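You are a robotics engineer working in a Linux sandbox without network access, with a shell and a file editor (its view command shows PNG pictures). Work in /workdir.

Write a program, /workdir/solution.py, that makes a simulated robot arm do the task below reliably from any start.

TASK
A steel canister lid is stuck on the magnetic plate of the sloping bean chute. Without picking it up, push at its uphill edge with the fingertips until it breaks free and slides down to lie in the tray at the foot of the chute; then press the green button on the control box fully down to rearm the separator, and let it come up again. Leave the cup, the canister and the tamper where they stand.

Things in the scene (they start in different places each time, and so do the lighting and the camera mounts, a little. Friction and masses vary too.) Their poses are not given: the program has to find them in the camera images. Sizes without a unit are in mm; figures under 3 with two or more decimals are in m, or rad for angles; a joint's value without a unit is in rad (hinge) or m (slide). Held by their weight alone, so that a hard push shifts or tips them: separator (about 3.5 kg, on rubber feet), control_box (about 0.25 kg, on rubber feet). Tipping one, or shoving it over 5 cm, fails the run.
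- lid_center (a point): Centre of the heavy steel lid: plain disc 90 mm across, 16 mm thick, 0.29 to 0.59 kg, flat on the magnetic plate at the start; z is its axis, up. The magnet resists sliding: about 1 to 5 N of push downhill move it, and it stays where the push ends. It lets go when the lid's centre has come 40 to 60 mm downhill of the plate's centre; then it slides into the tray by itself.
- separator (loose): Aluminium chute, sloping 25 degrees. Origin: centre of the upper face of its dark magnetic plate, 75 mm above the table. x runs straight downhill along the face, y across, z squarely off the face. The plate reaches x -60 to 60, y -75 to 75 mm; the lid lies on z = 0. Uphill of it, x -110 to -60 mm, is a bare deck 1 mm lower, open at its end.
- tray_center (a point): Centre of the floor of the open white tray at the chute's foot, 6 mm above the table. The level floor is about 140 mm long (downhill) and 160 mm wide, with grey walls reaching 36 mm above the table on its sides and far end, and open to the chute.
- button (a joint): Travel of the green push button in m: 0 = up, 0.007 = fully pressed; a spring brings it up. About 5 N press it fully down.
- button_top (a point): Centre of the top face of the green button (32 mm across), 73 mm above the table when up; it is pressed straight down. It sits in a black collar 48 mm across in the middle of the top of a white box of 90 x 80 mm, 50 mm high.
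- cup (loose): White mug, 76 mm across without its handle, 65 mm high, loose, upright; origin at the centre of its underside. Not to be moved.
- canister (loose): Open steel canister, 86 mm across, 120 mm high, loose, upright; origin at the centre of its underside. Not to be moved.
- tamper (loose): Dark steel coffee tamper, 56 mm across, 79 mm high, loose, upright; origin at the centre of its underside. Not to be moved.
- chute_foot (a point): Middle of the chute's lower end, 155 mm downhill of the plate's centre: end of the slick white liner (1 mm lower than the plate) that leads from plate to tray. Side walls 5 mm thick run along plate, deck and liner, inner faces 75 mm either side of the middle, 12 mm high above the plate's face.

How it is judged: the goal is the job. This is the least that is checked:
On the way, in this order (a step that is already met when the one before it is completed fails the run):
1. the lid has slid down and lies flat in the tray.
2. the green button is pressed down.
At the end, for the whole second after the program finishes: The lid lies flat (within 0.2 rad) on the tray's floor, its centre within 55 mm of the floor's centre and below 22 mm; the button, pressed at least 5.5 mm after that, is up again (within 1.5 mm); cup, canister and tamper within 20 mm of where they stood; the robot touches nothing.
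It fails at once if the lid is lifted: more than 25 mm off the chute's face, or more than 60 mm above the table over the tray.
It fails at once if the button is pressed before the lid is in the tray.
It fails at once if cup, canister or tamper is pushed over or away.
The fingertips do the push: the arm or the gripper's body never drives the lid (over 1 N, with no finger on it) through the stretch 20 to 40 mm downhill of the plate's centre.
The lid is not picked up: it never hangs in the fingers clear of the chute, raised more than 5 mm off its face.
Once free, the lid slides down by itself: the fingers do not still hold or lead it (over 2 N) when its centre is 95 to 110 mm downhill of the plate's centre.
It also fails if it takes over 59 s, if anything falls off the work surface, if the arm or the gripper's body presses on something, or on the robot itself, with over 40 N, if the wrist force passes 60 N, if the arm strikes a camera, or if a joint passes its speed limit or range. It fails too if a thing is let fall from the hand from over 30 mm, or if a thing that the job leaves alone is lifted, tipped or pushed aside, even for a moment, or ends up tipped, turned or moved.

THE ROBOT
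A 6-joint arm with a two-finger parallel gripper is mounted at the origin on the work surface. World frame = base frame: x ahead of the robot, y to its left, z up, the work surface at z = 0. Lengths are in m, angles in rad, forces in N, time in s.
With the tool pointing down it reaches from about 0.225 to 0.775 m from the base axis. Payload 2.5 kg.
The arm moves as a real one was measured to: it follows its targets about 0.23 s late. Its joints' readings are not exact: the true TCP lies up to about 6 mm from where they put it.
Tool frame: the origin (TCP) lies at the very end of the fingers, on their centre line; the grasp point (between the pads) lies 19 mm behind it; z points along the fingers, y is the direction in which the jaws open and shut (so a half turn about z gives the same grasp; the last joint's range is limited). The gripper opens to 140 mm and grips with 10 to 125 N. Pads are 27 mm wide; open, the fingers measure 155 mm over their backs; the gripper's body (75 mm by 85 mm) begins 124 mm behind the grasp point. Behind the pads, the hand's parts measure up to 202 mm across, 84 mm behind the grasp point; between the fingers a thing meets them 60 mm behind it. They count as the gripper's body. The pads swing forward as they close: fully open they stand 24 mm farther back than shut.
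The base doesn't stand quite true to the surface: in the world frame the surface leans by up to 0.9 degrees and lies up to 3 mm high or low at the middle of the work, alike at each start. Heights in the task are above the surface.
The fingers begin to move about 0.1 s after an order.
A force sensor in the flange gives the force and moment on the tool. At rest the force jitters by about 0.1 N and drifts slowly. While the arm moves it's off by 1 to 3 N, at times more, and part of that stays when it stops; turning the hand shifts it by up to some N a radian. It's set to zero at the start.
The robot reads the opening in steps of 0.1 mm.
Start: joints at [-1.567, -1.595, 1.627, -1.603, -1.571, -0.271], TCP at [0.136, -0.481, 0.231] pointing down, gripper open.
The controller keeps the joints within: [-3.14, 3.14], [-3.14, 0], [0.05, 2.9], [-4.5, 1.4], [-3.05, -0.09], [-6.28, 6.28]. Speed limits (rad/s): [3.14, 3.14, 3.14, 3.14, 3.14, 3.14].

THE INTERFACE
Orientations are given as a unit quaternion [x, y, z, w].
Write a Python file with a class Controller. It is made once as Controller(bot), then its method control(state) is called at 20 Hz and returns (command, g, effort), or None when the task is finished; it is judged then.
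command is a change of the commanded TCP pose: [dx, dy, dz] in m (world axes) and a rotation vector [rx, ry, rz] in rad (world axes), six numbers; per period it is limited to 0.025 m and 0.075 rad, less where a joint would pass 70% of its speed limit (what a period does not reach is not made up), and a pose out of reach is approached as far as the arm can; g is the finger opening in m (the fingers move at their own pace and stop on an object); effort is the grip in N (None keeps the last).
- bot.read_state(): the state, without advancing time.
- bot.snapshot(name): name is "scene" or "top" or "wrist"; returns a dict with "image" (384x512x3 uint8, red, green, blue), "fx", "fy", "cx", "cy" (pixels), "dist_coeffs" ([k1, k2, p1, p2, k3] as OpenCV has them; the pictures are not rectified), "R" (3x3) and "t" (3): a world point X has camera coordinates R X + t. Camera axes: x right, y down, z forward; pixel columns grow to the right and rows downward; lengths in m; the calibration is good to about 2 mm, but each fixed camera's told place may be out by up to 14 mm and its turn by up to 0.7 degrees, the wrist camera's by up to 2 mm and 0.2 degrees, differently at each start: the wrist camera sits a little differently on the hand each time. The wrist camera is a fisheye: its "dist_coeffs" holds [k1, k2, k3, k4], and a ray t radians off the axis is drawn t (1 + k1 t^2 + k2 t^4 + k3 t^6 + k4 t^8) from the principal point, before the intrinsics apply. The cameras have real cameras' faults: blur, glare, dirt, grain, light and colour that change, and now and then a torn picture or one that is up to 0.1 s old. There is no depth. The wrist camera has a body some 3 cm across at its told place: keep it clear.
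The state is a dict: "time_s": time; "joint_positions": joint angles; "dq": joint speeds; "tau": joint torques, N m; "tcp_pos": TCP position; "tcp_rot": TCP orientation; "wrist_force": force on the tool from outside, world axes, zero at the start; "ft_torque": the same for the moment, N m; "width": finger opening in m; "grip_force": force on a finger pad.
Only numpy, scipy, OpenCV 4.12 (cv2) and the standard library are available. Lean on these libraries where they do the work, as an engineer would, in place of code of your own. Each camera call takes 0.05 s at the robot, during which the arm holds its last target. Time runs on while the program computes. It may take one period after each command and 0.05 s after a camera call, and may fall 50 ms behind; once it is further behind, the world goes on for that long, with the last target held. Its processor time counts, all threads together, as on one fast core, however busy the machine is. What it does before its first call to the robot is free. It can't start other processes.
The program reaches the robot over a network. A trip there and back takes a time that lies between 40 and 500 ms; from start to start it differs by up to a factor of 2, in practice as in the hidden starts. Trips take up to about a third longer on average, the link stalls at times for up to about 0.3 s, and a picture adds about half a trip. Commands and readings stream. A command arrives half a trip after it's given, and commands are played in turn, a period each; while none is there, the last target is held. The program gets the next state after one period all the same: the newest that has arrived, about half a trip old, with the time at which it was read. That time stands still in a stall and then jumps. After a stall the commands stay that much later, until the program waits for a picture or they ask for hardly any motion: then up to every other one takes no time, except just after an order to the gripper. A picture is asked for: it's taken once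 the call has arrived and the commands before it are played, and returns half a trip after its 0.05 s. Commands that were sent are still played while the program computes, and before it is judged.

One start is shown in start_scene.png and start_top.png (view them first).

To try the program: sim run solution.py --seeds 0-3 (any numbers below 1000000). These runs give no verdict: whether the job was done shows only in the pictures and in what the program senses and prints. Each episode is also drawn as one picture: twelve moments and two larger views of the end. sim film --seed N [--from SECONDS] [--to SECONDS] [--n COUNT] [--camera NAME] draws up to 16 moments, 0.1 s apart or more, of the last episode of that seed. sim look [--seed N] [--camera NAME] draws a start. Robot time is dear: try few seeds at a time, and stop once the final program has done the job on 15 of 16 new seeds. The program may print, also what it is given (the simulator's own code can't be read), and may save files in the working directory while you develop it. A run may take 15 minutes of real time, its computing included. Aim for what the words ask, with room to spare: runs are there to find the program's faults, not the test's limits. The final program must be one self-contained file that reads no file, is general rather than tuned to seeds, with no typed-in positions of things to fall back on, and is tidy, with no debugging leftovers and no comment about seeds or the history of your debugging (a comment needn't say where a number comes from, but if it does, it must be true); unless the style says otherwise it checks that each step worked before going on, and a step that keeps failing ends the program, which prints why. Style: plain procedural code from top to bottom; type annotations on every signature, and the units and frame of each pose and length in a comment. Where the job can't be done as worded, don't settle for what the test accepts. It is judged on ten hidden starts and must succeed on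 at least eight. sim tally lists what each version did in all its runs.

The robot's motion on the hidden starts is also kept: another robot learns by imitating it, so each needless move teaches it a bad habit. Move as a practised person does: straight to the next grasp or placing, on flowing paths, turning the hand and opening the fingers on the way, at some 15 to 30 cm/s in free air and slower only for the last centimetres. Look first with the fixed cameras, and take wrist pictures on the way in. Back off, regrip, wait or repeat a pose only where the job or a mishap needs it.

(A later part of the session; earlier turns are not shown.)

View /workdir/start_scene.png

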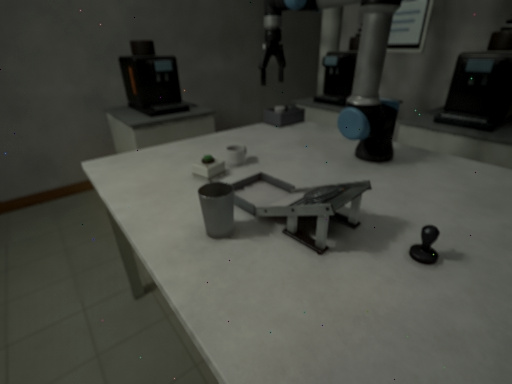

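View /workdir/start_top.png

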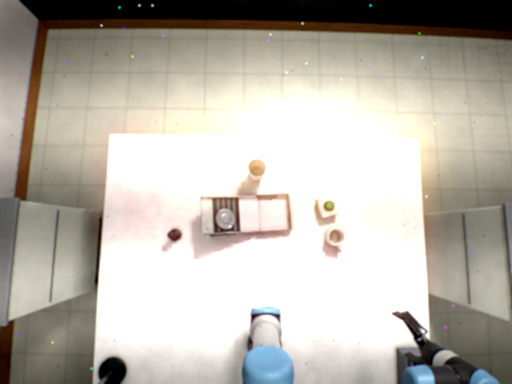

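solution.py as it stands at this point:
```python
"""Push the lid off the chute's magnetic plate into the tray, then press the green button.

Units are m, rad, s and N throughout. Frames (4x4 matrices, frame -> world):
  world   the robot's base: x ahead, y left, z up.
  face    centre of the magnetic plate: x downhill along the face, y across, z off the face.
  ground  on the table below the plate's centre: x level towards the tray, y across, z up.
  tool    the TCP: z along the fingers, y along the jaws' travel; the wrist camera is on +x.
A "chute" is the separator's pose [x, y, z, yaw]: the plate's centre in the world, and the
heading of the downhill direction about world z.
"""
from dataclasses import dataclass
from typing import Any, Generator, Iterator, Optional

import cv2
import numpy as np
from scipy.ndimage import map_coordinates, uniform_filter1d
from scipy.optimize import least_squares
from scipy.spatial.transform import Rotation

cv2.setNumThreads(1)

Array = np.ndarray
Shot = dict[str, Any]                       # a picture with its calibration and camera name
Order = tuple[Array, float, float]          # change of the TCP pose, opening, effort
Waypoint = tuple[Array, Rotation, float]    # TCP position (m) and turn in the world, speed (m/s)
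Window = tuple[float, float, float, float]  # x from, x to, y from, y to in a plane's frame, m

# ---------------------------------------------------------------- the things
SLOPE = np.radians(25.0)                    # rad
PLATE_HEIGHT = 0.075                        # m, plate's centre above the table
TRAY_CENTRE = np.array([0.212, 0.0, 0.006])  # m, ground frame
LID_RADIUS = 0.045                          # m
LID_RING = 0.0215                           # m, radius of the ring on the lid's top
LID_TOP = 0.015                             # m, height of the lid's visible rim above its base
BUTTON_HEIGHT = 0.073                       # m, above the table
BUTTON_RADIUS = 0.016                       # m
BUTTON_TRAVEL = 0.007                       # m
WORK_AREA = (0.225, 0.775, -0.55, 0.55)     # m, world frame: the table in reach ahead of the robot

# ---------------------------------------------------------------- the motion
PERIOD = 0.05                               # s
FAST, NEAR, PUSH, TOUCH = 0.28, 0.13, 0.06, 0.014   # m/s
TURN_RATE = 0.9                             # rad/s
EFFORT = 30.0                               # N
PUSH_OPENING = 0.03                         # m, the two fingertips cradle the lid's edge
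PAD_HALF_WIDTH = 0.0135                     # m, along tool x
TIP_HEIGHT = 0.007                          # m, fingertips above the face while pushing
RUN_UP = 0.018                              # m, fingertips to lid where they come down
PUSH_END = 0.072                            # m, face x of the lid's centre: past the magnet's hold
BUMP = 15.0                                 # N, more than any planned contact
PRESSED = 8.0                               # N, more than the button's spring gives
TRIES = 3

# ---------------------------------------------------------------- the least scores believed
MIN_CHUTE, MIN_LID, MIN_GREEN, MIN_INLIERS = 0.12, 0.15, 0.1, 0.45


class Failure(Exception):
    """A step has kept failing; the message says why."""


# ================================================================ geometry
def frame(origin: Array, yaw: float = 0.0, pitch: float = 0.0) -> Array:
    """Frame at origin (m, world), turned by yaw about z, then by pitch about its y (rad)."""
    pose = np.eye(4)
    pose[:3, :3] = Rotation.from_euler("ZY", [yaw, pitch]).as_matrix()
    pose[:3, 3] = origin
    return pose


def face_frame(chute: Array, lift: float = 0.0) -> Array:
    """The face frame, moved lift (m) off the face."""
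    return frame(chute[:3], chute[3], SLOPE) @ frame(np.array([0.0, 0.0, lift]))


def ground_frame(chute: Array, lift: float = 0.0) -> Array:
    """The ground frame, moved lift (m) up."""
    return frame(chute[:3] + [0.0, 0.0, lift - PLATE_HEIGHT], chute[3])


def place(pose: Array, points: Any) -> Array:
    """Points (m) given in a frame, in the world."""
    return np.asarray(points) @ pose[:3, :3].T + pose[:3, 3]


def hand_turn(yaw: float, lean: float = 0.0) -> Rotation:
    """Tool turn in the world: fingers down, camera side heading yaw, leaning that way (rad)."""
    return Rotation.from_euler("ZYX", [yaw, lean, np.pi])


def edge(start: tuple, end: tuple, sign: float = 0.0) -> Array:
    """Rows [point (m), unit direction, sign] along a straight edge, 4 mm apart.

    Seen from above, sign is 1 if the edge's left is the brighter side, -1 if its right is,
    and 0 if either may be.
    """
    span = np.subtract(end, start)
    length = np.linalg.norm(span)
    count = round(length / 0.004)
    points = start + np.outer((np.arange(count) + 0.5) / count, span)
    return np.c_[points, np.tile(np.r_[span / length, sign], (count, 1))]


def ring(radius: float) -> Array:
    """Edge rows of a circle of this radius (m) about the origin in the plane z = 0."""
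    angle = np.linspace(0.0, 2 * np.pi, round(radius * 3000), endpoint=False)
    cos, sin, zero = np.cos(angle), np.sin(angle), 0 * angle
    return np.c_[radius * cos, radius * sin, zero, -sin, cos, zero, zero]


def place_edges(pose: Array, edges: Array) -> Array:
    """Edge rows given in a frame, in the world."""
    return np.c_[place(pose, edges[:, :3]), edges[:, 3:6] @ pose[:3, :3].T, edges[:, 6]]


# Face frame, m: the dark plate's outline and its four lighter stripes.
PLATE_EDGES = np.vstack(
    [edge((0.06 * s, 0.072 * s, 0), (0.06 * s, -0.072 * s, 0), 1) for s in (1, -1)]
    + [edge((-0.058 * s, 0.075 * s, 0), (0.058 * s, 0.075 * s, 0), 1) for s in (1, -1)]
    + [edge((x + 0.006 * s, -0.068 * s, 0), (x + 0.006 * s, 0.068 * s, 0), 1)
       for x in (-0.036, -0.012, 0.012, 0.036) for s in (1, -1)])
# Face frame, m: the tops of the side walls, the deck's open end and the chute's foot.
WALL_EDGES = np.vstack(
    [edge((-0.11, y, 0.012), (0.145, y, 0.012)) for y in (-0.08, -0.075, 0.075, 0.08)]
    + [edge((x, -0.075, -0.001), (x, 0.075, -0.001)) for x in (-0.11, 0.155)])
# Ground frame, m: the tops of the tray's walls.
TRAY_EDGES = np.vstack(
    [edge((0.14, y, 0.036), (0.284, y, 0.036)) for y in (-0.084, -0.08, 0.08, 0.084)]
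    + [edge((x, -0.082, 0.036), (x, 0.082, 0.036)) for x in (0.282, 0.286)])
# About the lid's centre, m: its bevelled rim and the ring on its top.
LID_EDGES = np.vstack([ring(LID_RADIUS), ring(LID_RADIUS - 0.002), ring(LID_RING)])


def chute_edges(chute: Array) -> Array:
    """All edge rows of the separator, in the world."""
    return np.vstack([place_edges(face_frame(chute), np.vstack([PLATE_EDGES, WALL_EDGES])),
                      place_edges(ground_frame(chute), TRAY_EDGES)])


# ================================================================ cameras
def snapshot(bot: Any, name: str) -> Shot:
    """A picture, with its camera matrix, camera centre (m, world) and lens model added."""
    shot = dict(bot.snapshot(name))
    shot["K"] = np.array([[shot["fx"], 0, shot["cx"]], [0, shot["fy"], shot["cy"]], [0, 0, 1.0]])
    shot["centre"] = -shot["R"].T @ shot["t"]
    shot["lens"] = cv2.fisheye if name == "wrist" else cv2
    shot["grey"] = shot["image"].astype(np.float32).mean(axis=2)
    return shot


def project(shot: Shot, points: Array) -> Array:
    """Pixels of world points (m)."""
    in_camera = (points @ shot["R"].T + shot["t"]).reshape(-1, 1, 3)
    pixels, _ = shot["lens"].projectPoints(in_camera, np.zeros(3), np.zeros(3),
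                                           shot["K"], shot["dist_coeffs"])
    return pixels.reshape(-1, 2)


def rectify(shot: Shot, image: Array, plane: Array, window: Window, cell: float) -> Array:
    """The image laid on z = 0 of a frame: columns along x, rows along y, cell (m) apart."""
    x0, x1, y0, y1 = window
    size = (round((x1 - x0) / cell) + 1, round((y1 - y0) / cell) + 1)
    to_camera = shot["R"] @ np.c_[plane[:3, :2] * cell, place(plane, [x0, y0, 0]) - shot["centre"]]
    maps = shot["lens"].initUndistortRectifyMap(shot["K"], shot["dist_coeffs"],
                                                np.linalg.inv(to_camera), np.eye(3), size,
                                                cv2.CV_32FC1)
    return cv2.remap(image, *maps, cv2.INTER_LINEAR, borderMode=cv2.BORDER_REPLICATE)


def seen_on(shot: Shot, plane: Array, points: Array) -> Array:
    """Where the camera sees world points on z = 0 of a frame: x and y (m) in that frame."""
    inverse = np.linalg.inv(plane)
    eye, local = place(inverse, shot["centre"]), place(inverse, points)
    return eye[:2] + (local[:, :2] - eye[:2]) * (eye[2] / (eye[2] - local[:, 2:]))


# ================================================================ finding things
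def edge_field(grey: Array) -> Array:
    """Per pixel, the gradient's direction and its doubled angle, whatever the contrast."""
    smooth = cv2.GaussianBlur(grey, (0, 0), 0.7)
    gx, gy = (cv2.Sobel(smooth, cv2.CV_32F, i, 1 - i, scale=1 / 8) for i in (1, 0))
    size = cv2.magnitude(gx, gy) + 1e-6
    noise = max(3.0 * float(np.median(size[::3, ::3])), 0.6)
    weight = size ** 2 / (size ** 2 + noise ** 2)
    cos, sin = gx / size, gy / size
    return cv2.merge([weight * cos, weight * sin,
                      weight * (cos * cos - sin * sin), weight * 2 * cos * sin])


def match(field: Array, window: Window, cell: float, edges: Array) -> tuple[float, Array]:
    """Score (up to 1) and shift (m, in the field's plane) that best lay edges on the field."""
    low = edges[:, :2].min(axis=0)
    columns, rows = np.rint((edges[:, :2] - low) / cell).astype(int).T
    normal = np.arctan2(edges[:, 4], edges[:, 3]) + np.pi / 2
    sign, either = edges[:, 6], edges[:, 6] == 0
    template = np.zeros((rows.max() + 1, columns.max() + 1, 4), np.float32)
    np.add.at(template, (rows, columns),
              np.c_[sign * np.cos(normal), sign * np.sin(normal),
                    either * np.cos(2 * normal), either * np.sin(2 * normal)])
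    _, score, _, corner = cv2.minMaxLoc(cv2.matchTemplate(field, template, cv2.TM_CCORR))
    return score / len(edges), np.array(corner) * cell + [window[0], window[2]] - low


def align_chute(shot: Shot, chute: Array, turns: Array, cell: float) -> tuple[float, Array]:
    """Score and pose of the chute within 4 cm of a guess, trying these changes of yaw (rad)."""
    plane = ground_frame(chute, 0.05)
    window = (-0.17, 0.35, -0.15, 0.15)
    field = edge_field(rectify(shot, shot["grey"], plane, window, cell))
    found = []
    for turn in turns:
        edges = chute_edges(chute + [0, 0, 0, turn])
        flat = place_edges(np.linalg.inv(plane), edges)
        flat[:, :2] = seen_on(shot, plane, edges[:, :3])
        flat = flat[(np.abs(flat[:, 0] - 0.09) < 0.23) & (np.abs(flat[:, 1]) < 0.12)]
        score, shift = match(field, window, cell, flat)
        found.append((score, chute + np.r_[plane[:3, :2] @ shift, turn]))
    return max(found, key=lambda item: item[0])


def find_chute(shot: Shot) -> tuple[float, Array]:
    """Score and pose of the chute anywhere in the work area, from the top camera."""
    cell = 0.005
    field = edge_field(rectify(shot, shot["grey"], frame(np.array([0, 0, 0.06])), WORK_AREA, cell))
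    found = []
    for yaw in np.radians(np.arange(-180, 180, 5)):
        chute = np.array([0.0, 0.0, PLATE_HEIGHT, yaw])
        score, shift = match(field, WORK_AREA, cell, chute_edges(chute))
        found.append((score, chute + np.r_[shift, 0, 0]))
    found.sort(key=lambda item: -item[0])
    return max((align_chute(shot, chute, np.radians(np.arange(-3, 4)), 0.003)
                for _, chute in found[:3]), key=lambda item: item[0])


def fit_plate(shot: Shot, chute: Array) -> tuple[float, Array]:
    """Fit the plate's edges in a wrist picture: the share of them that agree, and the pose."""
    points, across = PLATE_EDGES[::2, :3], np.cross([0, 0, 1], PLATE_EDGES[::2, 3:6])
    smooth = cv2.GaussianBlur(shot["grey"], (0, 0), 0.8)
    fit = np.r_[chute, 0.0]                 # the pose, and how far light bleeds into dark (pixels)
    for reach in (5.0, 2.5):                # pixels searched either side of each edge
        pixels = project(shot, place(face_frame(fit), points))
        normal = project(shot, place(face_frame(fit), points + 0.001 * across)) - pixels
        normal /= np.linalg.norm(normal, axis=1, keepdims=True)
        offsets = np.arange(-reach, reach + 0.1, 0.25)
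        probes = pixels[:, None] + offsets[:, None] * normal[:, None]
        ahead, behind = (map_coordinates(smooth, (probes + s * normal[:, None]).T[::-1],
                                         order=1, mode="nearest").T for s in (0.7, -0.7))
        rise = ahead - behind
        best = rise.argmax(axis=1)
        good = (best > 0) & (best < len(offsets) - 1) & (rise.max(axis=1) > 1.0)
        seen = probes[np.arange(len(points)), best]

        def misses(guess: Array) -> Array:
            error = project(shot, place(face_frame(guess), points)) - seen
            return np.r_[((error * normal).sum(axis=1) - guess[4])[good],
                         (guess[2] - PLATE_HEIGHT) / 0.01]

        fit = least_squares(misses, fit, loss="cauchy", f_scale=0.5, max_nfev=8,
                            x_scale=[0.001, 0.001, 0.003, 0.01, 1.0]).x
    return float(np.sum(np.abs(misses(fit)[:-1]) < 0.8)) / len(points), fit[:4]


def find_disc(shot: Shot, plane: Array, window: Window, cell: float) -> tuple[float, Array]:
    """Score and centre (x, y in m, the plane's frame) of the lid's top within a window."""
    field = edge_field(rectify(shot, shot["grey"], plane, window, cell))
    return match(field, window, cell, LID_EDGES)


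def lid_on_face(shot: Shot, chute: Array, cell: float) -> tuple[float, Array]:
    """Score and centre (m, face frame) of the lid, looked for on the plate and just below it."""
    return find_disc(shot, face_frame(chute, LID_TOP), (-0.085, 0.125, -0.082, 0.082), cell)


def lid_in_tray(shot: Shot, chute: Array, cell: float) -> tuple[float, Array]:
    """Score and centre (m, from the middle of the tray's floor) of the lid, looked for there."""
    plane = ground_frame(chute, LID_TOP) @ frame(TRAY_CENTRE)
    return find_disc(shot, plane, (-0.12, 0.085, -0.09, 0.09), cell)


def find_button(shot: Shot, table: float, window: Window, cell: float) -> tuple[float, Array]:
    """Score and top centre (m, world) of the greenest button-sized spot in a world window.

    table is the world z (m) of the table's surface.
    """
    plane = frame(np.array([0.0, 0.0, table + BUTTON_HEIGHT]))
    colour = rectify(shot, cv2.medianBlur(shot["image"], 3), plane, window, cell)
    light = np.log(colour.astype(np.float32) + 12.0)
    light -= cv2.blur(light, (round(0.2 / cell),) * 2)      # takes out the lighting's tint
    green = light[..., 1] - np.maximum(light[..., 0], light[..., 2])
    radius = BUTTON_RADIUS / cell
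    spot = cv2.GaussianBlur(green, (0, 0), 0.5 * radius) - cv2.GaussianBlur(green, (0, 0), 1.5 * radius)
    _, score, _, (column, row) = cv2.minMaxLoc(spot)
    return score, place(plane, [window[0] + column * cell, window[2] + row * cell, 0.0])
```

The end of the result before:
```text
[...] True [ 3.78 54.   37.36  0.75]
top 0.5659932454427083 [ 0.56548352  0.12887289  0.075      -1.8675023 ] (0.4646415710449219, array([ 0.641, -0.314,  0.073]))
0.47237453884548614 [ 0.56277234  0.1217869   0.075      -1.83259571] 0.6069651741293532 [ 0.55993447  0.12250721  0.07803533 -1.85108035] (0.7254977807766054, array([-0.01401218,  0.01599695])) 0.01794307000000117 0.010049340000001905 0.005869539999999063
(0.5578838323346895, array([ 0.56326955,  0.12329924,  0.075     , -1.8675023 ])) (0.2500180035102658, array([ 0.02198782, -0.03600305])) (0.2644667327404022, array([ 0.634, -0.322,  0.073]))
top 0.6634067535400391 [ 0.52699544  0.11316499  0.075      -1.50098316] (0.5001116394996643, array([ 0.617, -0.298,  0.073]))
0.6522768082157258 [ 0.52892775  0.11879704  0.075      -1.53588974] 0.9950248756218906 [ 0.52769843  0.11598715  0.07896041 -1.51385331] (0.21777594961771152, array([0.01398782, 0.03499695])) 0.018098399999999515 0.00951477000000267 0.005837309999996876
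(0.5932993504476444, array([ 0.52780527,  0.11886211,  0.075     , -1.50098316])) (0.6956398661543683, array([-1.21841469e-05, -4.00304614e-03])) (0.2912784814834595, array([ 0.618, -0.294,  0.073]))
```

```bash
cd /workdir; python3 - <<'E'
s=open('solution.py').read()
a=s.index('def align_chute'); b=s.index('def find_chute')
s=s[:a]+'''def align_chute(shot: Shot, chute: Array, part: tuple[float, float], turns: list[float],
                cell: float) -> tuple[float, Array]:
    """Score and pose of the chute within 4 cm of a guess, trying changes of yaw (degrees).

    Only the edges between the two values of ground x (m) in part are used.
    """
    plane = ground_frame(chute, 0.05)
    edges = chute_edges(chute)
    along = place(np.linalg.inv(plane), edges[:, :3])[:, 0]
    used = (along > part[0]) & (along < part[1])
    x, y = seen_on(shot, plane, edges[used, :3]).T
    window = (x.min() - 0.04, x.max() + 0.04, y.min() - 0.04, y.max() + 0.04)
    field = edge_field(rectify(shot, shot["grey"], plane, window, cell))
    found = []
    for turn in np.radians(turns):
        edges = chute_edges(chute + [0, 0, 0, turn])[used]
        flat = place_edges(np.linalg.inv(plane), edges)
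        flat[:, :2] = seen_on(shot, plane, edges[:, :3])
        score, shift = match(field, window, cell, flat)
        found.append((score, chute + np.r_[plane[:3, :2] @ shift, turn]))
    return max(found, key=lambda item: item[0])


'''+s[b:]
s=s.replace('''align_chute(shot, chute, np.radians(np.arange(-3, 4)), 0.003)''','''align_chute(shot, chute, (-0.12, 0.3), [-3, -2, -1, 0, 1, 2, 3], 0.003)''')
a=s.index('def find_disc'); b=s.index('def find_button')
s=s[:a]+'''def find_lid(shot: Shot, base: Array, window: Window) -> tuple[float, Array]:
    """Score and centre (x, y in m, in that frame) of the lid lying on z = 0 of the base frame."""
    plane, cell = base @ frame(np.array([0.0, 0.0, LID_TOP])), 0.001
    field = edge_field(rectify(shot, shot["grey"], plane, window, cell))
    return match(field, window, cell, LID_EDGES)


def unevenness(shot: Shot, plane: Array, window: Window) -> float:
    """How much the brightness varies across the chute: a bare plate or tray floor has little."""
    patch = rectify(shot, cv2.GaussianBlur(shot["grey"], (0, 0), 0.6), plane, window, 0.004)
    return float(detrend(patch, axis=0).std()) + 0.1


'''+s[b:]
s=s.replace("from scipy.spatial","from scipy.signal import detrend\nfrom scipy.spatial")
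s=s.replace("from typing import Any, Generator, Iterator, Optional","from typing import Any, Generator, Optional")
s=s.replace('''Waypoint = tuple''','''Steps = Generator[Order, None, Any]         # a stretch of the job: one order per period
Pose = tuple[Array, Rotation]               # TCP position (m) and turn in the world
Waypoint = tuple''')
s=s.replace("0.12, 0.15, 0.1, 0.45","0.25, 0.36, 0.08, 0.4")
s+='''

# ================================================================ moving
@dataclass
class Arm:
    """The robot, its newest state and what it was last told."""
    bot: Any
    state: dict[str, Any]
    position: Array                         # m, commanded TCP in the world
    turn: Rotation                          # commanded tool turn in the world
    opening: float                          # m, commanded


def send(arm: Arm, position: Array, turn: Rotation) -> Order:
    """The order that takes the commanded TCP to this pose (m, world)."""
    change = np.r_[position - arm.position, (turn * arm.turn.inv()).as_rotvec()]
    arm.position, arm.turn = position, turn
    return change, arm.opening, EFFORT


def plan(arm: Arm, waypoints: list[Waypoint]) -> tuple[list[Pose], Array]:
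    """One pose per period through the waypoints, corners rounded, and each waypoint's index."""
    times, knots = [0.0], [np.r_[arm.position, arm.turn.as_quat()]]
    for position, turn, speed in waypoints:
        last, quaternion = knots[-1], turn.as_quat()
        angle = (turn * Rotation.from_quat(last[3:]).inv()).magnitude()
        times.append(times[-1] + max(np.linalg.norm(position - last[:3]) / speed,
                                     angle / TURN_RATE, PERIOD))
        knots.append(np.r_[position, quaternion * np.copysign(1.0, quaternion @ last[3:])])
    clock = np.arange(-3 * PERIOD, times[-1] + 5 * PERIOD, PERIOD)
    path = np.column_stack([np.interp(clock, times, column) for column in np.transpose(knots)])
    for _ in range(2):
        path = uniform_filter1d(path, 5, axis=0, mode="nearest")
    path[-1] = knots[-1]
    return [(row[:3], Rotation.from_quat(row[3:])) for row in path], np.searchsorted(clock, times[1:])


def follow(arm: Arm, path: list[Pose]) -> Steps:
    """Play a path. If the hand bumps into something, rise clear of it and return False."""
    rest = arm.state["wrist_force"]
    for position, turn in path:
        if np.linalg.norm(arm.state["wrist_force"] - rest) > BUMP:
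            print("The hand bumped into something; backing off.")
            clear = arm.state["tcp_pos"] + [0.0, 0.0, 0.06]
            for _ in range(15):
                gap = clear - arm.position
                yield send(arm, arm.position + gap / max(np.linalg.norm(gap) / 0.02, 1.0), arm.turn)
            return False
        yield send(arm, position, turn)
    return True


def glide(arm: Arm, waypoints: list[Waypoint]) -> Steps:
    """Move through the waypoints; False after a bump."""
    return (yield from follow(arm, plan(arm, waypoints)[0]))


def catch_up(arm: Arm, within: float) -> Steps:
    """Hold the target until the lagging arm is this near to it (m)."""
    for _ in range(40):
        if np.linalg.norm(arm.state["tcp_pos"] - arm.position) < within:
            return
        yield send(arm, arm.position, arm.turn)
    raise Failure("the arm does not reach its target")


# ================================================================ the job
def survey(bot: Any) -> tuple[Array, Array, bool]:
    """From the fixed cameras: the chute, the button's top (m, world), and if the lid is down."""
    for _ in range(TRIES):
        top = snapshot(bot, "top")
        chute_score, chute = find_chute(top)
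        green, button = find_button(top, 0.0, WORK_AREA, 0.004)
        if green < 1.5 * MIN_GREEN:
            green, button = max((green, button),
                                find_button(snapshot(bot, "scene"), 0.0, WORK_AREA, 0.004),
                                key=lambda item: item[0])
        if chute_score > MIN_CHUTE and green > MIN_GREEN:
            plate = unevenness(top, face_frame(chute), (-0.05, 0.05, -0.06, 0.06))
            tray = unevenness(top, ground_frame(chute, 0.01), (0.16, 0.26, -0.055, 0.055))
            return chute, button, plate < 0.5 * tray
    raise Failure("the fixed cameras do not show the chute and the button")


def inspect_plate(arm: Arm, chute: Array) -> Steps:
    """Come in over the deck; return the exact chute and the lid's centre (m, face) or None."""
    arm.opening = PUSH_OPENING
    view = place(face_frame(chute), [-0.085, 0.0, 0.1])
    if not (yield from glide(arm, [(view, hand_turn(chute[3], SLOPE), FAST)])):
        raise Failure("the way to the chute is blocked")
    yield from catch_up(arm, 0.02)
    for attempt in range(TRIES):
        shot = snapshot(arm.bot, "wrist")
        _, near = align_chute(shot, chute, (-0.07, 0.1), [-2, 0, 2], 0.002)
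        inliers, exact = fit_plate(shot, near)
        if inliers > MIN_INLIERS and abs(exact[2] - PLATE_HEIGHT) < 0.015:
            score, lid = find_lid(shot, face_frame(exact), (-0.085, 0.115, -0.082, 0.082))
            if score > MIN_LID:
                return exact, lid
            if inliers > 0.85 or attempt == TRIES - 1:      # an unbroken pattern: a bare plate
                return exact, None
    raise Failure("the wrist camera does not show the magnetic plate clearly")


def push_waypoints(chute: Array, lid: Array) -> list[Waypoint]:
    """Down behind the lid's centre (m, face), along the face until it is free, and up again."""
    behind = np.sqrt(LID_RADIUS ** 2 - (PUSH_OPENING / 2) ** 2) + PAD_HALF_WIDTH    # m, TCP to centre
    start, end = lid[0] - behind - RUN_UP, max(PUSH_END, lid[0] + 0.015) - behind   # m, face x
    stroke = [(start - 0.003, 0.025, NEAR), (start, TIP_HEIGHT, PUSH),
              (end, TIP_HEIGHT, PUSH), (end + 0.008, 0.035, NEAR)]
    return [(place(face_frame(chute), [x, lid[1], z]), hand_turn(chute[3], SLOPE), speed)
            for x, z, speed in stroke]


def lid_lies_in_tray(shot: Shot, chute: Array) -> bool:
    """Whether a wrist picture shows the whole lid on the tray's floor."""
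    _, seen = align_chute(shot, chute, (0.09, 0.3), [0], 0.002)
    score, lid = find_lid(shot, ground_frame(seen) @ frame(TRAY_CENTRE), (-0.12, 0.085, -0.09, 0.09))
    return score > MIN_LID and lid[0] > -0.035 and np.linalg.norm(lid) < 0.052


def confirm_lid(arm: Arm, chute: Array) -> Steps:
    """Whether the lid lies in the tray; if the first picture says no, look again at rest."""
    for _ in range(TRIES):
        if lid_lies_in_tray(snapshot(arm.bot, "wrist"), chute):
            return True
        yield from catch_up(arm, 0.002)
    return False


def go_straight_to_button(arm: Arm, chute: Array, button: Array) -> Steps:
    """Approach the button (m, world) with the tray in view beside it; True if the lid is there."""
    aside = (place(ground_frame(chute), TRAY_CENTRE) - button) * [1, 1, 0]
    aside /= np.linalg.norm(aside)
    ahead = np.cross(aside, [0, 0, 1])
    ahead *= np.copysign(1.0, ahead @ button)
    view = button - 0.09 * ahead + 0.05 * aside + [0.0, 0.0, 0.135]
    arm.opening = 0.0
    if not (yield from glide(arm, [(view, hand_turn(np.arctan2(ahead[1], ahead[0])), FAST)])):
        raise Failure("the way to the button is blocked")
    yield from catch_up(arm, 0.02)
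    return (yield from confirm_lid(arm, chute))


def push_and_go_to_button(arm: Arm, chute: Array, lid: Optional[Array], button: Array) -> Steps:
    """Push the lid (m, face), then fly over the tray to the button (m, world).

    Returns whether the lid was seen in the tray on the way; if not, the hand stays there.
    """
    ground, upright = ground_frame(chute), hand_turn(chute[3])
    stroke = [] if lid is None else push_waypoints(chute, lid)
    over_tray = place(ground, [0.085, 0.0, 0.19])
    view = button - 0.06 * ground[:3, 0] + [0.0, 0.0, 0.09]
    path, marks = plan(arm, stroke + [(over_tray, upright, FAST), (view, upright, FAST)])
    picture = marks[-2] + 5                 # the arm runs some five periods behind its target
    if not (yield from follow(arm, path[:picture])):
        return False
    if not (yield from confirm_lid(arm, chute)):
        return False
    arm.opening = 0.0
    if not (yield from follow(arm, path[picture:])):
        raise Failure("the way to the button is blocked")
    yield from catch_up(arm, 0.02)
    return True


def locate_button(arm: Arm, button: Array) -> Array:
    """The button's top (m, world) from the wrist camera, near where it is thought to be."""
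    window = (button[0] - 0.1, button[0] + 0.1, button[1] - 0.1, button[1] + 0.1)
    for _ in range(TRIES):
        green, exact = find_button(snapshot(arm.bot, "wrist"), 0.0, window, 0.0015)
        if green > MIN_GREEN:
            return exact
    raise Failure("the wrist camera does not show the green button")


def press(arm: Arm, button: Array) -> Steps:
    """Press the button's top (m, world) to its stop and lift off; True if it went and came."""
    up = np.array([0.0, 0.0, 1.0])
    if not (yield from glide(arm, [(button + 0.04 * up, arm.turn, FAST),
                                   (button + 0.014 * up, arm.turn, NEAR)])):
        return False
    rest = arm.state["wrist_force"][2]
    while arm.state["wrist_force"][2] - rest < PRESSED and arm.position[2] > button[2] - 0.022:
        yield send(arm, arm.position - 0.010 * PERIOD * up, arm.turn)
    for position, turn in plan(arm, [(button + 0.004 * up, arm.turn, 0.04), (button + 0.05 * up, arm.turn, NEAR)])[0]:
        yield send(arm, position, turn)
    yield from catch_up(arm, 0.02)
    return True


def job(arm: Arm) -> Steps:
    """The whole task, top to bottom."""
    chute, button, lid_down = survey(arm.bot)
    if lid_down:
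        lid_down = yield from go_straight_to_button(arm, chute, button)
    pushes = 0
    for _ in range(TRIES):
        if lid_down:
            break
        chute, lid = yield from inspect_plate(arm, chute)
        pushes += lid is not None
        lid_down = yield from push_and_go_to_button(arm, chute, lid, button)
    if not lid_down:
        raise Failure("the lid is not seen lying in the tray, so the button is left alone")
    print("The lid was pushed free and lies in the tray." if pushes else
          "The lid was not on the plate: it already lay in the tray, so NO PUSH was made.")

    button = locate_button(arm, button)
    if not (yield from press(arm, button)):
        raise Failure("the button was not felt to go fully down and come up again")
    print("The button was pressed to its stop and came up again.")


class Controller:
    """Plays the job, one order per period."""

    def __init__(self, bot: Any) -> None:
        state = bot.read_state()
        self.arm = Arm(bot, state, np.array(state["tcp_pos"]),
                       Rotation.from_quat(state["tcp_rot"]), state["width"])
        self.steps = job(self.arm)

    def control(self, state: dict[str, Any]) -> Optional[Order]:
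        """The next order, or None once the job is done or given up."""
        self.arm.state = state
        try:
            return next(self.steps, None)
        except Failure as reason:
            print(f"Stopped: {reason}.")
            return None
'''
open('solution.py','w').write(s)
E
cat > devtail.py <<'E'


# ---- development logging
import pickle as _p, time as _t
_L={'shots':[],'log':[],'calls':[]}
def _wrap(name):
    f=globals()[name]
    def g(*a,**k):
        r=f(*a,**k)
        if name=='snapshot': _L['shots'].append((a[1],len(_L['log']),{k:v for k,v in r.items() if k not in('lens','grey')}))
        else:
            _L['calls'].append((name,len(_L['shots'])-1,r))
            if not(name=='align_chute' and _L['shots'][-1][0]=='top'): print('  ',name,[np.round(x,4).tolist() for x in r])
        return r
    globals()[name]=g
for _n in ['snapshot','find_chute','find_button','align_chute','fit_plate','find_lid']: _wrap(_n)
_C=Controller
class Controller(_C):
    def control(self,st):
        r=super().control(st)
        _L['log'].append((st,self.arm.position.copy()))
        if r is None:
            f=f'/workdir/d/r_{_t.time():.3f}.pkl'; _p.dump(_L,open(f,'wb')); print('  ',f)
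        return r
E
cat > dev.sh <<'E'
cat solution.py devtail.py > dev.py; sim run dev.py --seeds $1 | tee -a runs.log
E
bash dev.sh 0
```

```text
seed 0: ran (15.16 s, 0.37 s of it while the program computed)
  peaks (forces smoothed over 0.04 s; joint_speed as a share of its limit): {'wrist_N': 29.44, 'joint_speed': 0.25}
  printed:
       find_chute [0.4831, [0.5647, 0.1283, 0.075, -1.8675]]
       find_button [0.4646, [0.641, -0.314, 0.073]]
       align_chute [0.6396, [0.563, 0.1226, 0.075, -1.8675]]
       fit_plate [0.6169, [0.5657, 0.1218, 0.0763, -1.8548]]
       find_lid [0.7629, [-0.014, 0.011]]
       align_chute [0.818, [0.56, 0.1235, 0.0763, -1.8548]]
       find_lid [0.8342, [0.014, 0.017]]
    The lid was pushed free and lies in the tray.
       find_button [0.2447, [0.637, -0.321, 0.073]]
    The button was pressed to its stop and came up again.
       /workdir/d/r_1799220769.018.pkl
seed 0 drawn, picture: /workdir/pics/film_5_0.png
1 run
```

View /workdir/pics/film_5_0.png

```bash
cd /workdir; cat > tr.py <<'E'
import pickle,glob,sys,numpy as np
f=sorted(glob.glob('d/r_*'))[int(sys.argv[1])]; L=pickle.load(open(f,'rb')); a=float(sys.argv[2]); b=float(sys.argv[3])
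sh={i for _,i,_ in L['shots']}; pl=None
for i,(st,c) in enumerate(L['log']):
    v=0 if pl is None or st['time_s']==pl['time_s'] else np.linalg.norm(st['tcp_pos']-pl['tcp_pos'])/(st['time_s']-pl['time_s']); pl=st
    if a<=st['time_s']<=b: print(f"{st['time_s']:.2f}",(st['tcp_pos']*1e3).round(1),(c*1e3).round(1),st['wrist_force'].round(1),f'{v*1e3:.0f}','PIC' if i in sh else '')
E
python3 tr.py -1 3.8 20
```

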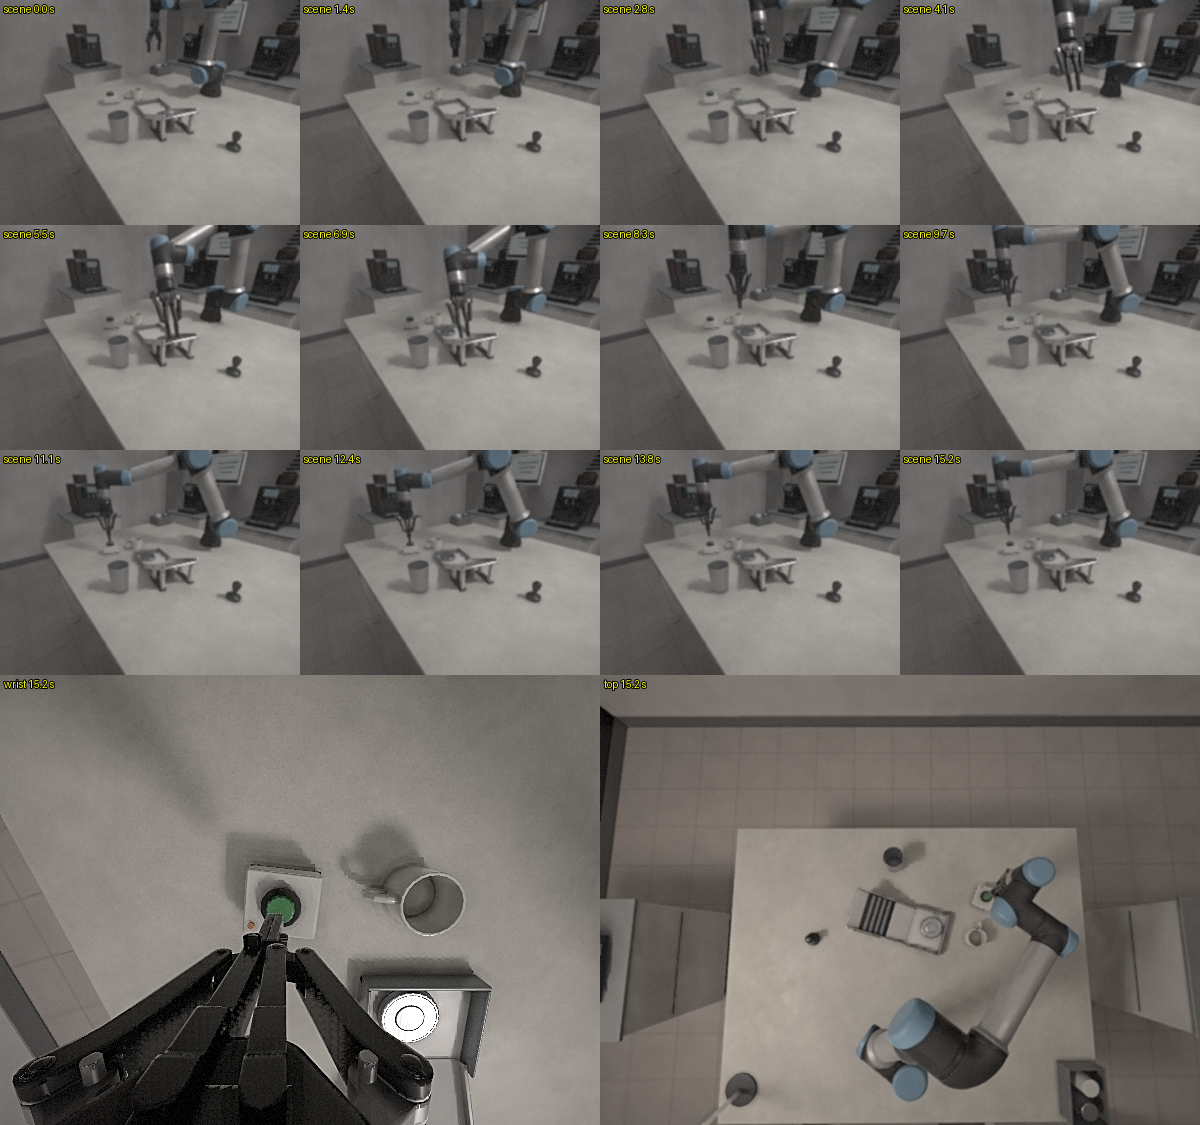

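```text
3.98 [573.  158.6 201.6] [575.2 162.  200.6] [ 2.6 -1.8  2.4] 66 
4.03 [573.6 159.6 201.6] [575.6 162.5 199.3] [ 2.4 -1.6  2.5] 24 
4.08 [574.1 160.3 201.6] [576.4 163.5 197. ] [ 2.6 -2.   2.2] 16 
4.13 [574.4 160.8 201.5] [577.6 164.9 193.5] [ 2.8 -2.5  2.5] 11 
4.18 [574.6 161.1 201.4] [579.  166.6 189.1] [ 2.6 -2.2  2.2] 10 
4.23 [574.9 161.5 200.9] [580.7 168.7 184.1] [ 2.8 -2.3  2.6] 13 
4.28 [575.3 161.9 200.1] [582.6 171.  178.6] [ 2.8 -2.1  2.5] 20 
4.33 [575.9 162.6 198.7] [584.5 173.3 172.8] [ 2.3 -2.1  2.7] 33 
4.38 [576.7 163.5 196.6] [586.5 175.6 167.1] [ 2.1 -2.   2.7] 49 
4.43 [577.7 164.7 193.7] [588.4 178.  161.3] [ 2.4 -1.8  2.9] 67 
4.48 [578.9 166.2 190.1] [590.3 180.3 155.7] [ 2.6 -1.7  2.9] 81 
4.53 [580.4 167.9 185.9] [592.  182.4 150.2] [ 2.9 -1.6  2.6] 94 
4.58 [582.  169.8 181.3] [593.6 184.4 145.1] [ 2.9 -2.   2.7] 105 
4.63 [583.7 171.8 176.3] [594.9 186.2 140.4] [ 3.  -1.7  2.7] 113 
4.68 [585.4 173.9 171. ] [595.8 187.6 136.3] [ 2.3 -2.8  3.2] 118 
4.73 [587.2 176.1 165.7] [596.5 188.8 132.7] [ 3.1 -2.3  3. ] 121 
4.78 [588.9 178.2 160.3] [596.9 189.7 129.4] [ 2.5 -2.2  2.3] 120 
4.83 [590.6 180.3 155.1] [597.1 190.2 126.5] [ 2.9 -1.9  2.3] 117 
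4.88 [592.  182.3 150.1] [597.2 190.3 124. ] [ 3.  -2.1  2.7] 112 
4.93 [593.3 184.  145.4] [597.  189.8 121.7] [ 3.3 -1.1  2.5] 104 
4.98 [594.4 185.6 141. ] [596.7 188.7 119.7] [ 3.3 -1.8  2.6] 95 
5.03 [595.2 186.9 137.1] [596.2 187.1 118. ] [ 3.1 -1.9  2.3] 85 
5.08 [595.8 187.9 133.5] [595.6 185.  116.4] [ 3.  -1.7  2.2] 76 
5.13 [596.2 188.6 130.3] [594.9 182.6 115.1] [ 2.3 -1.9  2. ] 66 
5.18 [596.4 188.8 127.3] [594.2 180.  113.8] [ 2.8 -2.1  2.3] 59 
5.23 [596.5 188.5 124.7] [593.4 177.4 112.5] [ 3.1 -1.8  2.8] 53 
5.28 [596.3 187.9 122.4] [592.6 174.8 111.3] [ 3.3 -1.6  2.3] 48 
5.33 [596.  186.7 120.4] [591.9 172.2 110. ] [ 3.  -1.3  2.3] 47 
5.38 [595.6 185.2 118.5] [591.1 169.5 108.7] [ 3.1 -0.9  2.7] 49 
5.43 [595.1 183.3 116.9] [590.4 166.9 107.5] [ 3.  -1.3  2.3] 51 
5.48 [594.5 181.2 115.4] [589.6 164.3 106.2] [ 2.9 -1.5  2.5] 53 
5.53 [593.9 178.9 113.9] [588.8 161.7 104.9] [ 3.2 -1.5  2.4] 55 
5.58 [593.2 176.5 112.5] [588.1 159.1 103.7] [ 2.8 -1.3  2.6] 57 
5.63 [592.5 174.1 111.2] [587.3 156.5 102.4] [3.8 0.8 3.5] 57 
5.68 [591.8 171.5 109.9] [586.5 153.9 101.1] [ 3.4 -1.2  2.9] 59 
5.73 [591.  169.  108.6] [585.8 151.3  99.9] [ 3.6 -1.6  3.2] 60 
5.78 [590.3 166.4 107.3] [585.  148.7  98.6] [ 3.2 -1.2  2.8] 59 
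5.83 [589.5 163.9 106. ] [584.3 146.1  97.3] [ 3.1 -1.4  2.1] 59 
5.88 [588.8 161.3 104.8] [583.5 143.4  96. ] [ 3.2 -1.4  2.9] 58 
5.93 [588.1 158.8 103.6] [582.7 140.8  94.8] [ 3.5 -1.   2.6] 58 
5.98 [587.3 156.3 102.3] [582.  138.2  93.5] [ 3.2 -1.   2.8] 58 
6.03 [586.6 153.7 101.1] [581.2 135.6  92.2] [ 3.2 -1.1  2.5] 59 
6.08 [585.8 151.2  99.8] [580.4 133.   91. ] [ 3.1 -0.7  2. ] 59 
6.13 [585.1 148.6  98.6] [579.7 130.4  89.7] [ 2.7 -1.4  2.3] 59 
6.18 [584.3 146.   97.3] [578.9 127.8  88.4] [ 2.9 -1.3  2.8] 60 
6.23 [583.5 143.4  96. ] [578.2 125.2  87.2] [ 2.7 -1.6  2.5] 60 
6.28 [582.8 140.8  94.8] [577.4 122.6  85.9] [ 2.4 -1.2  2.3] 60 
6.33 [582.  138.2  93.5] [576.6 120.   84.6] [ 2.8 -1.4  2.7] 60 
6.38 [581.3 135.6  92.2] [575.9 117.3  83.4] [ 3.1 -1.3  2.4] 60 
6.43 [580.5 133.   91. ] [575.1 114.7  82.1] [ 2.7 -1.3  2.4] 60 
6.48 [579.8 130.4  89.7] [574.3 112.1  80.9] [ 2.6 -1.4  2.5] 60 
6.53 [579.  127.7  88.4] [573.6 109.4  79.9] [ 2.6 -1.7  2.6] 60 
6.58 [578.2 125.1  87.2] [572.7 106.6  79.4] [ 2.8 -1.3  2.5] 60 
6.63 [577.5 122.5  85.9] [571.9 103.6  79.7] [ 2.8 -1.1  2.5] 60 
6.68 [576.7 119.9  84.7] [570.9 100.4  81. ] [ 3.7 -1.2  2.6] 60 
6.73 [575.9 117.3  83.4] [569.9  96.9  83.7] [ 3.1 -1.4  2.5] 60 
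6.78 [575.2 114.6  82.4] [568.7  93.1  87.6] [ 2.6 -1.3  2.3] 59 
6.83 [574.3 111.9  81.5] [567.3  89.1  92.7] [ 2.9 -1.2  2.2] 59 
6.88 [573.5 109.1  81.1] [565.7  85.   99. ] [ 3.2 -0.9  2.4] 59 
6.93 [572.6 106.1  81.3] [563.8  80.7 106.4] [ 3.1 -1.   2.2] 63 
6.98 [571.6 103.   82.3] [561.7  76.3 114.6] [ 2.9 -1.1  1.7] 69 
7.03 [570.6  99.6  84.3] [559.4  71.9 123.4] [ 3.4 -2.1  1.3] 81 
7.08 [569.4  96.   87.2] [557.   67.5 132.7] [ 3.2 -1.5  1.2] 96 
7.13 [568.1  92.2  91.2] [554.6  63.  142.3] [ 2.5 -1.5  1.7] 113 
7.18 [566.7  88.3  96.2] [552.1  58.5 151.9] [ 2.6 -1.3  1.4] 130 
7.23 [565.1  84.2 102.1] [549.9  53.7 161.2] [ 3.  -1.   0.6] 148 
7.28 [563.3  80.  108.9] [548.2  48.3 169.6] [ 3.2 -2.   0.7] 162 
7.33 [561.3  75.8 116.3] [547.5  41.9 176.7] [ 3.2 -2.   0.7] 175 
7.38 [559.2  71.6 124.3] [547.9  34.1 182.2] [ 3.1 -1.6  1.1] 186 
7.43 [557.   67.2 132.7] [549.8  24.7 185.5] [ 2.9 -0.9  0.8] 194 
7.48 [554.8  62.7 141.3] [553.   13.8 187. ] [ 3.  -0.5  0.8] 199 
7.53 [552.9  57.8 149.8] [557.1   2.  187.2] [ 3.1 -0.1  0.7] 200 
7.58 [551.5  52.4 157.8] [561.8 -10.6 186.4] [ 3.6 -0.3  0.3] 197 
7.63 [550.8  46.1 165.1] [566.8 -23.6 185.2] [2.3 0.1 0.6] 193 
7.68 [550.9  38.8 171.2] [571.9 -36.6 184. ] [1.6 0.1 1.1] 191 PIC
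7.89 [ 5.602e+02 -3.000e-01  1.832e+02] [577.  -49.6 182.8] [ 3.7 -1.3  0.5] 201 
7.94 [562.3  -7.4 183.9] [582.1 -62.5 181.5] [ 2.9 -1.6  0.3] 149 
7.99 [563.8 -12.7 184.3] [587.1 -75.5 180.3] [ 2.  -1.3 -0.1] 111 
8.04 [565.6 -18.  184.5] [592.2 -88.5 179. ] [ 2.3  0.3 -0.1] 112 
8.09 [568.1 -24.8 184.4] [ 597.3 -101.5  177.8] [2.2 0.5 0.4] 144 
8.14 [571.4 -33.1 184. ] [ 602.4 -114.5  176.6] [ 1.8 -0.4  0.3] 180 
8.19 [575.2 -42.8 183.3] [ 607.4 -127.5  175.3] [2.4 0.2 0.3] 209 
8.24 [579.5 -53.5 182.4] [ 612.5 -140.5  174.1] [ 2.6 -0.5  0.4] 231 
8.29 [584.  -64.9 181.4] [ 617.6 -153.5  172.8] [ 3.3 -0.7 -0.4] 246 
8.34 [588.8 -76.8 180.4] [ 622.7 -166.4  171.6] [ 2.3 -1.3  1. ] 258 
8.39 [593.6 -89.1 179.3] [ 627.7 -179.4  170.3] [ 2.6 -1.1  0.6] 265 
8.44 [ 598.6 -101.6  178.1] [ 632.8 -192.4  169.1] [ 2.  -1.3 -0.1] 270 
8.49 [ 603.6 -114.3  176.9] [ 637.9 -205.4  167.9] [ 2.6 -0.7  0.3] 274 
8.54 [ 608.6 -127.1  175.8] [ 642.7 -217.8  166.7] [ 2.9 -0.8 -0.3] 276 
8.59 [ 613.6 -140.   174.6] [ 647.1 -229.1  165.6] [ 2.8 -1.1 -0.8] 278 
8.64 [ 618.7 -152.9  173.4] [ 650.9 -238.8  164.7] [ 2.6 -2.2 -0.3] 279 
8.69 [ 623.8 -165.8  172.2] [ 653.9 -246.4  164. ] [ 2.6 -1.3 -0.2] 279 
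8.74 [ 628.8 -178.7  171. ] [ 655.9 -251.4  163.5] [ 3.5 -1.1  0.2] 278 
8.79 [ 633.7 -191.3  169.8] [ 657.  -254.4  163.2] [ 3.7 -1.2 -0.2] 272 
8.84 [ 638.4 -203.5  168.6] [ 657.6 -255.9  163. ] [ 2.6 -1.3 -0.5] 261 
8.89 [ 642.6 -214.7  167.5] [ 657.8 -256.4  163. ] [ 2.7 -2.3 -0.2] 242 
8.94 [ 646.4 -224.7  166.4] [ 657.8 -256.4  163. ] [ 2.3 -2.4 -0.4] 214 
8.99 [ 649.4 -233.1  165.5] [ 657.8 -256.4  163. ] [ 2.9 -2.5  0.6] 180 
9.04 [ 651.9 -239.8  164.7] [ 657.7 -256.8  162.7] [ 2.8 -2.2  0.2] 144 PIC
9.25 [ 656.6 -253.2  163.3] [ 657.3 -258.1  161.7] [ 2.8 -1.3  0.2] 68 
9.30 [ 657.  -254.3  163.1] [ 656.4 -260.7  159.7] [ 2.9 -1.3 -0. ] 23 
9.35 [ 657.3 -255.   163.1] [ 655.  -265.   156.4] [ 3.2 -1.1 -0.1] 16 
9.40 [ 657.5 -255.6  163. ] [ 653.  -271.4  151.4] [ 3.  -1.   0.1] 12 
9.45 [ 657.5 -256.2  162.7] [ 650.3 -279.6  145.1] [ 2.9 -0.7  0.1] 13 
9.45 [ 657.5 -256.2  162.7] [ 647.4 -288.6  137.8] [ 2.9 -0.7  0.1] 0 
9.55 [ 656.9 -258.9  161. ] [ 644.5 -297.6  130.1] [ 3.3 -0.5  0.4] 33 
9.60 [ 656.2 -261.5  159. ] [ 641.9 -305.8  122.2] [ 3.6 -1.5  0.9] 66 
9.65 [ 655.2 -264.4  156.7] [ 639.8 -312.3  114.6] [ 3.4 -1.3  0.7] 77 
9.70 [ 654.2 -268.3  153.9] [ 638.4 -316.6  107.6] [ 3.4 -0.4  0.7] 98 
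9.75 [ 652.7 -273.4  150. ] [ 637.6 -319.2  101.5] [ 3.1 -0.9  0.7] 131 
9.80 [ 650.8 -279.6  145. ] [ 637.1 -320.5   96.3] [ 3.3 -0.4  0.9] 163 
9.85 [ 648.7 -286.4  139.2] [ 637.  -321.    92.3] [ 3.1 -0.9  1.1] 185 
9.90 [ 646.5 -293.4  132.7] [ 637.  -321.    89.7] [ 2.3 -0.9  0.1] 195 
9.95 [ 644.4 -299.9  126. ] [ 637.  -321.    88.1] [ 2.7 -1.3 -0.1] 192 
10.00 [ 642.5 -305.5  119.3] [ 637.  -321.    87.3] [ 2.8 -1.1 -0.4] 179 
10.05 [ 640.9 -310.   112.9] [ 637. -321.   87.] [ 2.7 -1.  -0.3] 160 
10.10 [ 639.7 -313.5  107.1] [ 637. -321.   87.] [ 3.3 -1.7  0.1] 137 
10.15 [ 638.8 -315.9  102. ] [ 637.  -321.    86.5] [ 3.1 -1.  -0.6] 114 
10.20 [ 638.2 -317.6   97.9] [ 637. -321.   86.] [ 2.6 -1.4 -0.6] 90 
10.25 [ 637.8 -318.7   94.6] [ 637.  -321.    85.5] [ 2.3 -1.4  0. ] 70 
10.30 [ 637.5 -319.5   92.2] [ 637. -321.   85.] [ 3.1 -1.8  0.2] 51 
10.35 [ 637.3 -320.    90.5] [ 637.  -321.    84.5] [ 3.  -1.8 -0. ] 35 
10.40 [ 637.2 -320.3   89.2] [ 637. -321.   84.] [ 2.8 -1.1  0.2] 27 
10.45 [ 637.1 -320.6   88.2] [ 637.  -321.    83.5] [ 2.9 -1.   0. ] 21 
10.50 [ 637.1 -320.7   87.4] [ 637. -321.   83.] [ 3.1 -1.1  0.5] 17 
10.55 [ 637.1 -320.8   86.7] [ 637.  -321.    82.5] [ 3.1 -1.1  0.4] 14 
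10.60 [ 637.  -320.9   86.1] [ 637. -321.   82.] [ 3.3 -1.3  0.7] 13 
10.65 [ 637.  -320.9   85.5] [ 637.  -321.    81.5] [ 3.2 -1.4  0.6] 12 
10.70 [ 637.  -320.9   85. ] [ 637. -321.   81.] [ 3.4 -1.3  0.6] 11 
10.75 [ 637.  -321.    84.4] [ 637.  -321.    80.5] [ 2.7 -1.3  0.6] 11 
10.80 [ 637.  -321.    83.9] [ 637. -321.   80.] [ 2.8 -1.5  0.4] 10 
10.85 [ 637.  -321.    83.4] [ 637.  -321.    79.5] [ 2.8 -1.4  0.4] 10 
10.90 [ 637.  -321.    82.9] [ 637. -321.   79.] [ 3.1 -1.3  0.7] 10 
10.95 [ 637.  -321.    82.4] [ 637.  -321.    78.5] [ 3.1 -1.4  0.4] 10 
11.00 [ 637.  -321.    81.9] [ 637. -321.   78.] [ 3.2 -1.3  0.1] 10 
11.05 [ 637.  -321.    81.3] [ 637.  -321.    77.5] [ 3.2 -1.3  0.3] 10 
11.10 [ 637.  -321.    80.8] [ 637. -321.   77.] [ 2.9 -1.8  0.2] 10 
11.15 [ 637.  -321.    80.4] [ 637.  -321.    76.5] [ 2.7 -1.4 -0. ] 10 
11.20 [ 637.  -321.    79.8] [ 637. -321.   76.] [ 2.8 -1.3  0.1] 10 
11.25 [ 637.  -321.    79.3] [ 637.  -321.    75.5] [ 2.8 -1.5  0.2] 10 
11.30 [ 637.  -321.    78.8] [ 637. -321.   75.] [ 2.6 -1.6  0.3] 10 
11.35 [ 637.  -321.    78.3] [ 637.  -321.    74.5] [ 2.6 -1.4  0.1] 10 
11.40 [ 637.  -321.    77.8] [ 637. -321.   74.] [ 2.6 -1.6  0.4] 10 
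11.45 [ 637.  -321.    77.3] [ 637.  -321.    73.5] [ 2.6 -1.4  0. ] 10 
11.50 [ 637.  -321.    76.8] [ 637. -321.   73.] [ 2.7 -1.3 -0.2] 10 
11.55 [ 637.  -321.    76.3] [ 637.  -321.    72.5] [ 3.  -1.2  0.3] 10 
11.60 [ 637.  -321.    75.8] [ 637. -321.   72.] [ 2.7 -1.4  0.3] 10 
11.65 [ 637.  -321.    75.3] [ 637.  -321.    71.5] [ 2.9 -1.2  0.6] 10 
11.70 [ 637.  -321.    74.8] [ 637. -321.   71.] [ 2.8 -1.5  0.2] 10 
11.75 [ 637.  -321.    74.3] [ 637.  -321.    70.5] [ 3.1 -1.8  0.4] 10 
11.80 [ 637.  -321.    73.8] [ 637. -321.   70.] [ 3.2 -1.3  0.4] 10 
11.85 [ 637.  -321.    73.4] [ 637.  -321.    69.5] [ 2.7 -1.4  1.7] 10 
11.90 [ 637.  -321.    72.9] [ 637. -321.   69.] [ 2.9 -1.2  1.7] 8 
11.95 [ 637.1 -321.    72.5] [ 637.  -321.    68.5] [ 3.  -1.2  1.8] 9 
12.00 [ 637.1 -321.    72. ] [ 637. -321.   68.] [ 2.7 -1.1  2.3] 10 
12.05 [ 637.1 -321.    71.5] [ 637.  -321.    67.5] [ 2.3 -0.9  2.3] 10 
12.10 [ 637.1 -321.    71.1] [ 637. -321.   67.] [ 2.4 -1.1  2.5] 9 
12.15 [ 637.1 -321.    70.6] [ 637.  -321.    66.5] [ 2.6 -0.9  3. ] 9 
12.20 [ 637.1 -321.    70.1] [ 637. -321.   66.] [ 2.4 -0.8  3.4] 10 
12.25 [ 637.1 -321.    69.6] [ 637.  -321.    65.5] [ 2.3 -0.4  3.5] 10 
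12.30 [ 637.1 -321.    69.2] [ 637. -321.   65.] [ 1.8 -0.3  3.6] 9 
12.35 [ 637.1 -321.    68.7] [ 637.  -321.    64.5] [ 2.1 -0.3  4. ] 10 
12.40 [ 637.1 -321.    68.2] [ 637. -321.   64.] [ 1.5 -0.3  4.3] 10 
12.45 [ 637.1 -321.    67.7] [ 637.  -321.    63.5] [ 1.5 -0.3  4.7] 10 
12.50 [ 637.1 -321.    67.3] [ 637. -321.   63.] [ 2.  -0.1  4.9] 9 
12.55 [ 637.1 -321.    66.8] [ 637.  -321.    62.5] [ 1.8 -0.1  5.2] 10 
12.60 [ 637.1 -321.    66.3] [ 637.  -321.    62.6] [1.8 0.3 8.9] 9 
12.65 [ 637.2 -321.1   66.2] [ 637.  -321.    62.8] [-0.7  1.7 13.4] 4 
12.70 [ 637.3 -321.1   66. ] [ 637.  -321.    63.3] [-2.1  2.7 17.3] 3 
12.75 [ 637.3 -321.1   65.9] [ 637.  -321.    64.1] [-3.9  3.6 21.6] 3 
12.80 [ 637.4 -321.2   65.8] [ 637.  -321.    65.3] [-5.1  4.8 25.1] 3 
12.85 [ 637.4 -321.2   65.7] [ 637.  -321.    66.8] [-6.1  5.2 27.3] 1 
12.90 [ 637.4 -321.2   65.7] [ 637.  -321.    68.6] [-6.3  5.6 28.2] 1 
12.95 [ 637.4 -321.2   65.7] [ 637.  -321.    70.6] [-6.3  5.2 26.9] 1 
13.00 [ 637.4 -321.2   65.8] [ 637.  -321.    73.1] [-5.1  4.5 23.9] 2 
13.05 [ 637.3 -321.1   66. ] [ 637. -321.   76.] [-3.7  3.4 18.7] 4 
13.10 [ 637.2 -321.1   66.2] [ 637.  -321.    79.6] [-1.1  1.9 10.6] 5 
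13.15 [ 637.1 -321.    66.6] [ 637.  -321.    84.1] [ 1.9 -0.2  4.4] 7 
13.20 [ 637.1 -321.    67.4] [ 637.  -321.    89.4] [ 1.9 -0.2  4.2] 17 
13.25 [ 637.1 -321.    68.9] [ 637.  -321.    95.2] [ 1.9 -0.5  3.1] 29 
13.30 [ 637.1 -321.    70.7] [ 637.  -321.   101.2] [ 2.4 -1.2  1.4] 37 
13.35 [ 637. -321.   73.] [ 637.  -321.   107.1] [ 2.6 -1.1  1. ] 46 
13.40 [ 637.  -321.    75.7] [ 637.  -321.   112.3] [ 2.7 -1.3 -1. ] 55 
13.45 [ 637.  -321.    79.2] [ 637.  -321.   116.5] [ 2.5 -0.8 -0.4] 68 
13.50 [ 637.  -321.    83.2] [ 637.  -321.   119.5] [ 2.7 -1.1 -1. ] 82 
13.55 [ 637.  -321.    87.9] [ 637.  -321.   121.4] [ 2.8 -1.  -0.9] 93 
13.60 [ 637.1 -321.1   92.9] [ 637.  -321.   122.5] [ 2.9 -1.5 -1.1] 101 
13.65 [ 637.1 -321.1   98.1] [ 637.  -321.   122.9] [ 2.6 -1.5 -1. ] 104 
13.70 [ 637.2 -321.1  103.1] [ 637. -321.  123.] [ 3.1 -1.5 -0.5] 101 
13.75 [ 637.2 -321.1  107.8] [ 637. -321.  123.] [ 2.9 -1.2 -0.1] 92
```

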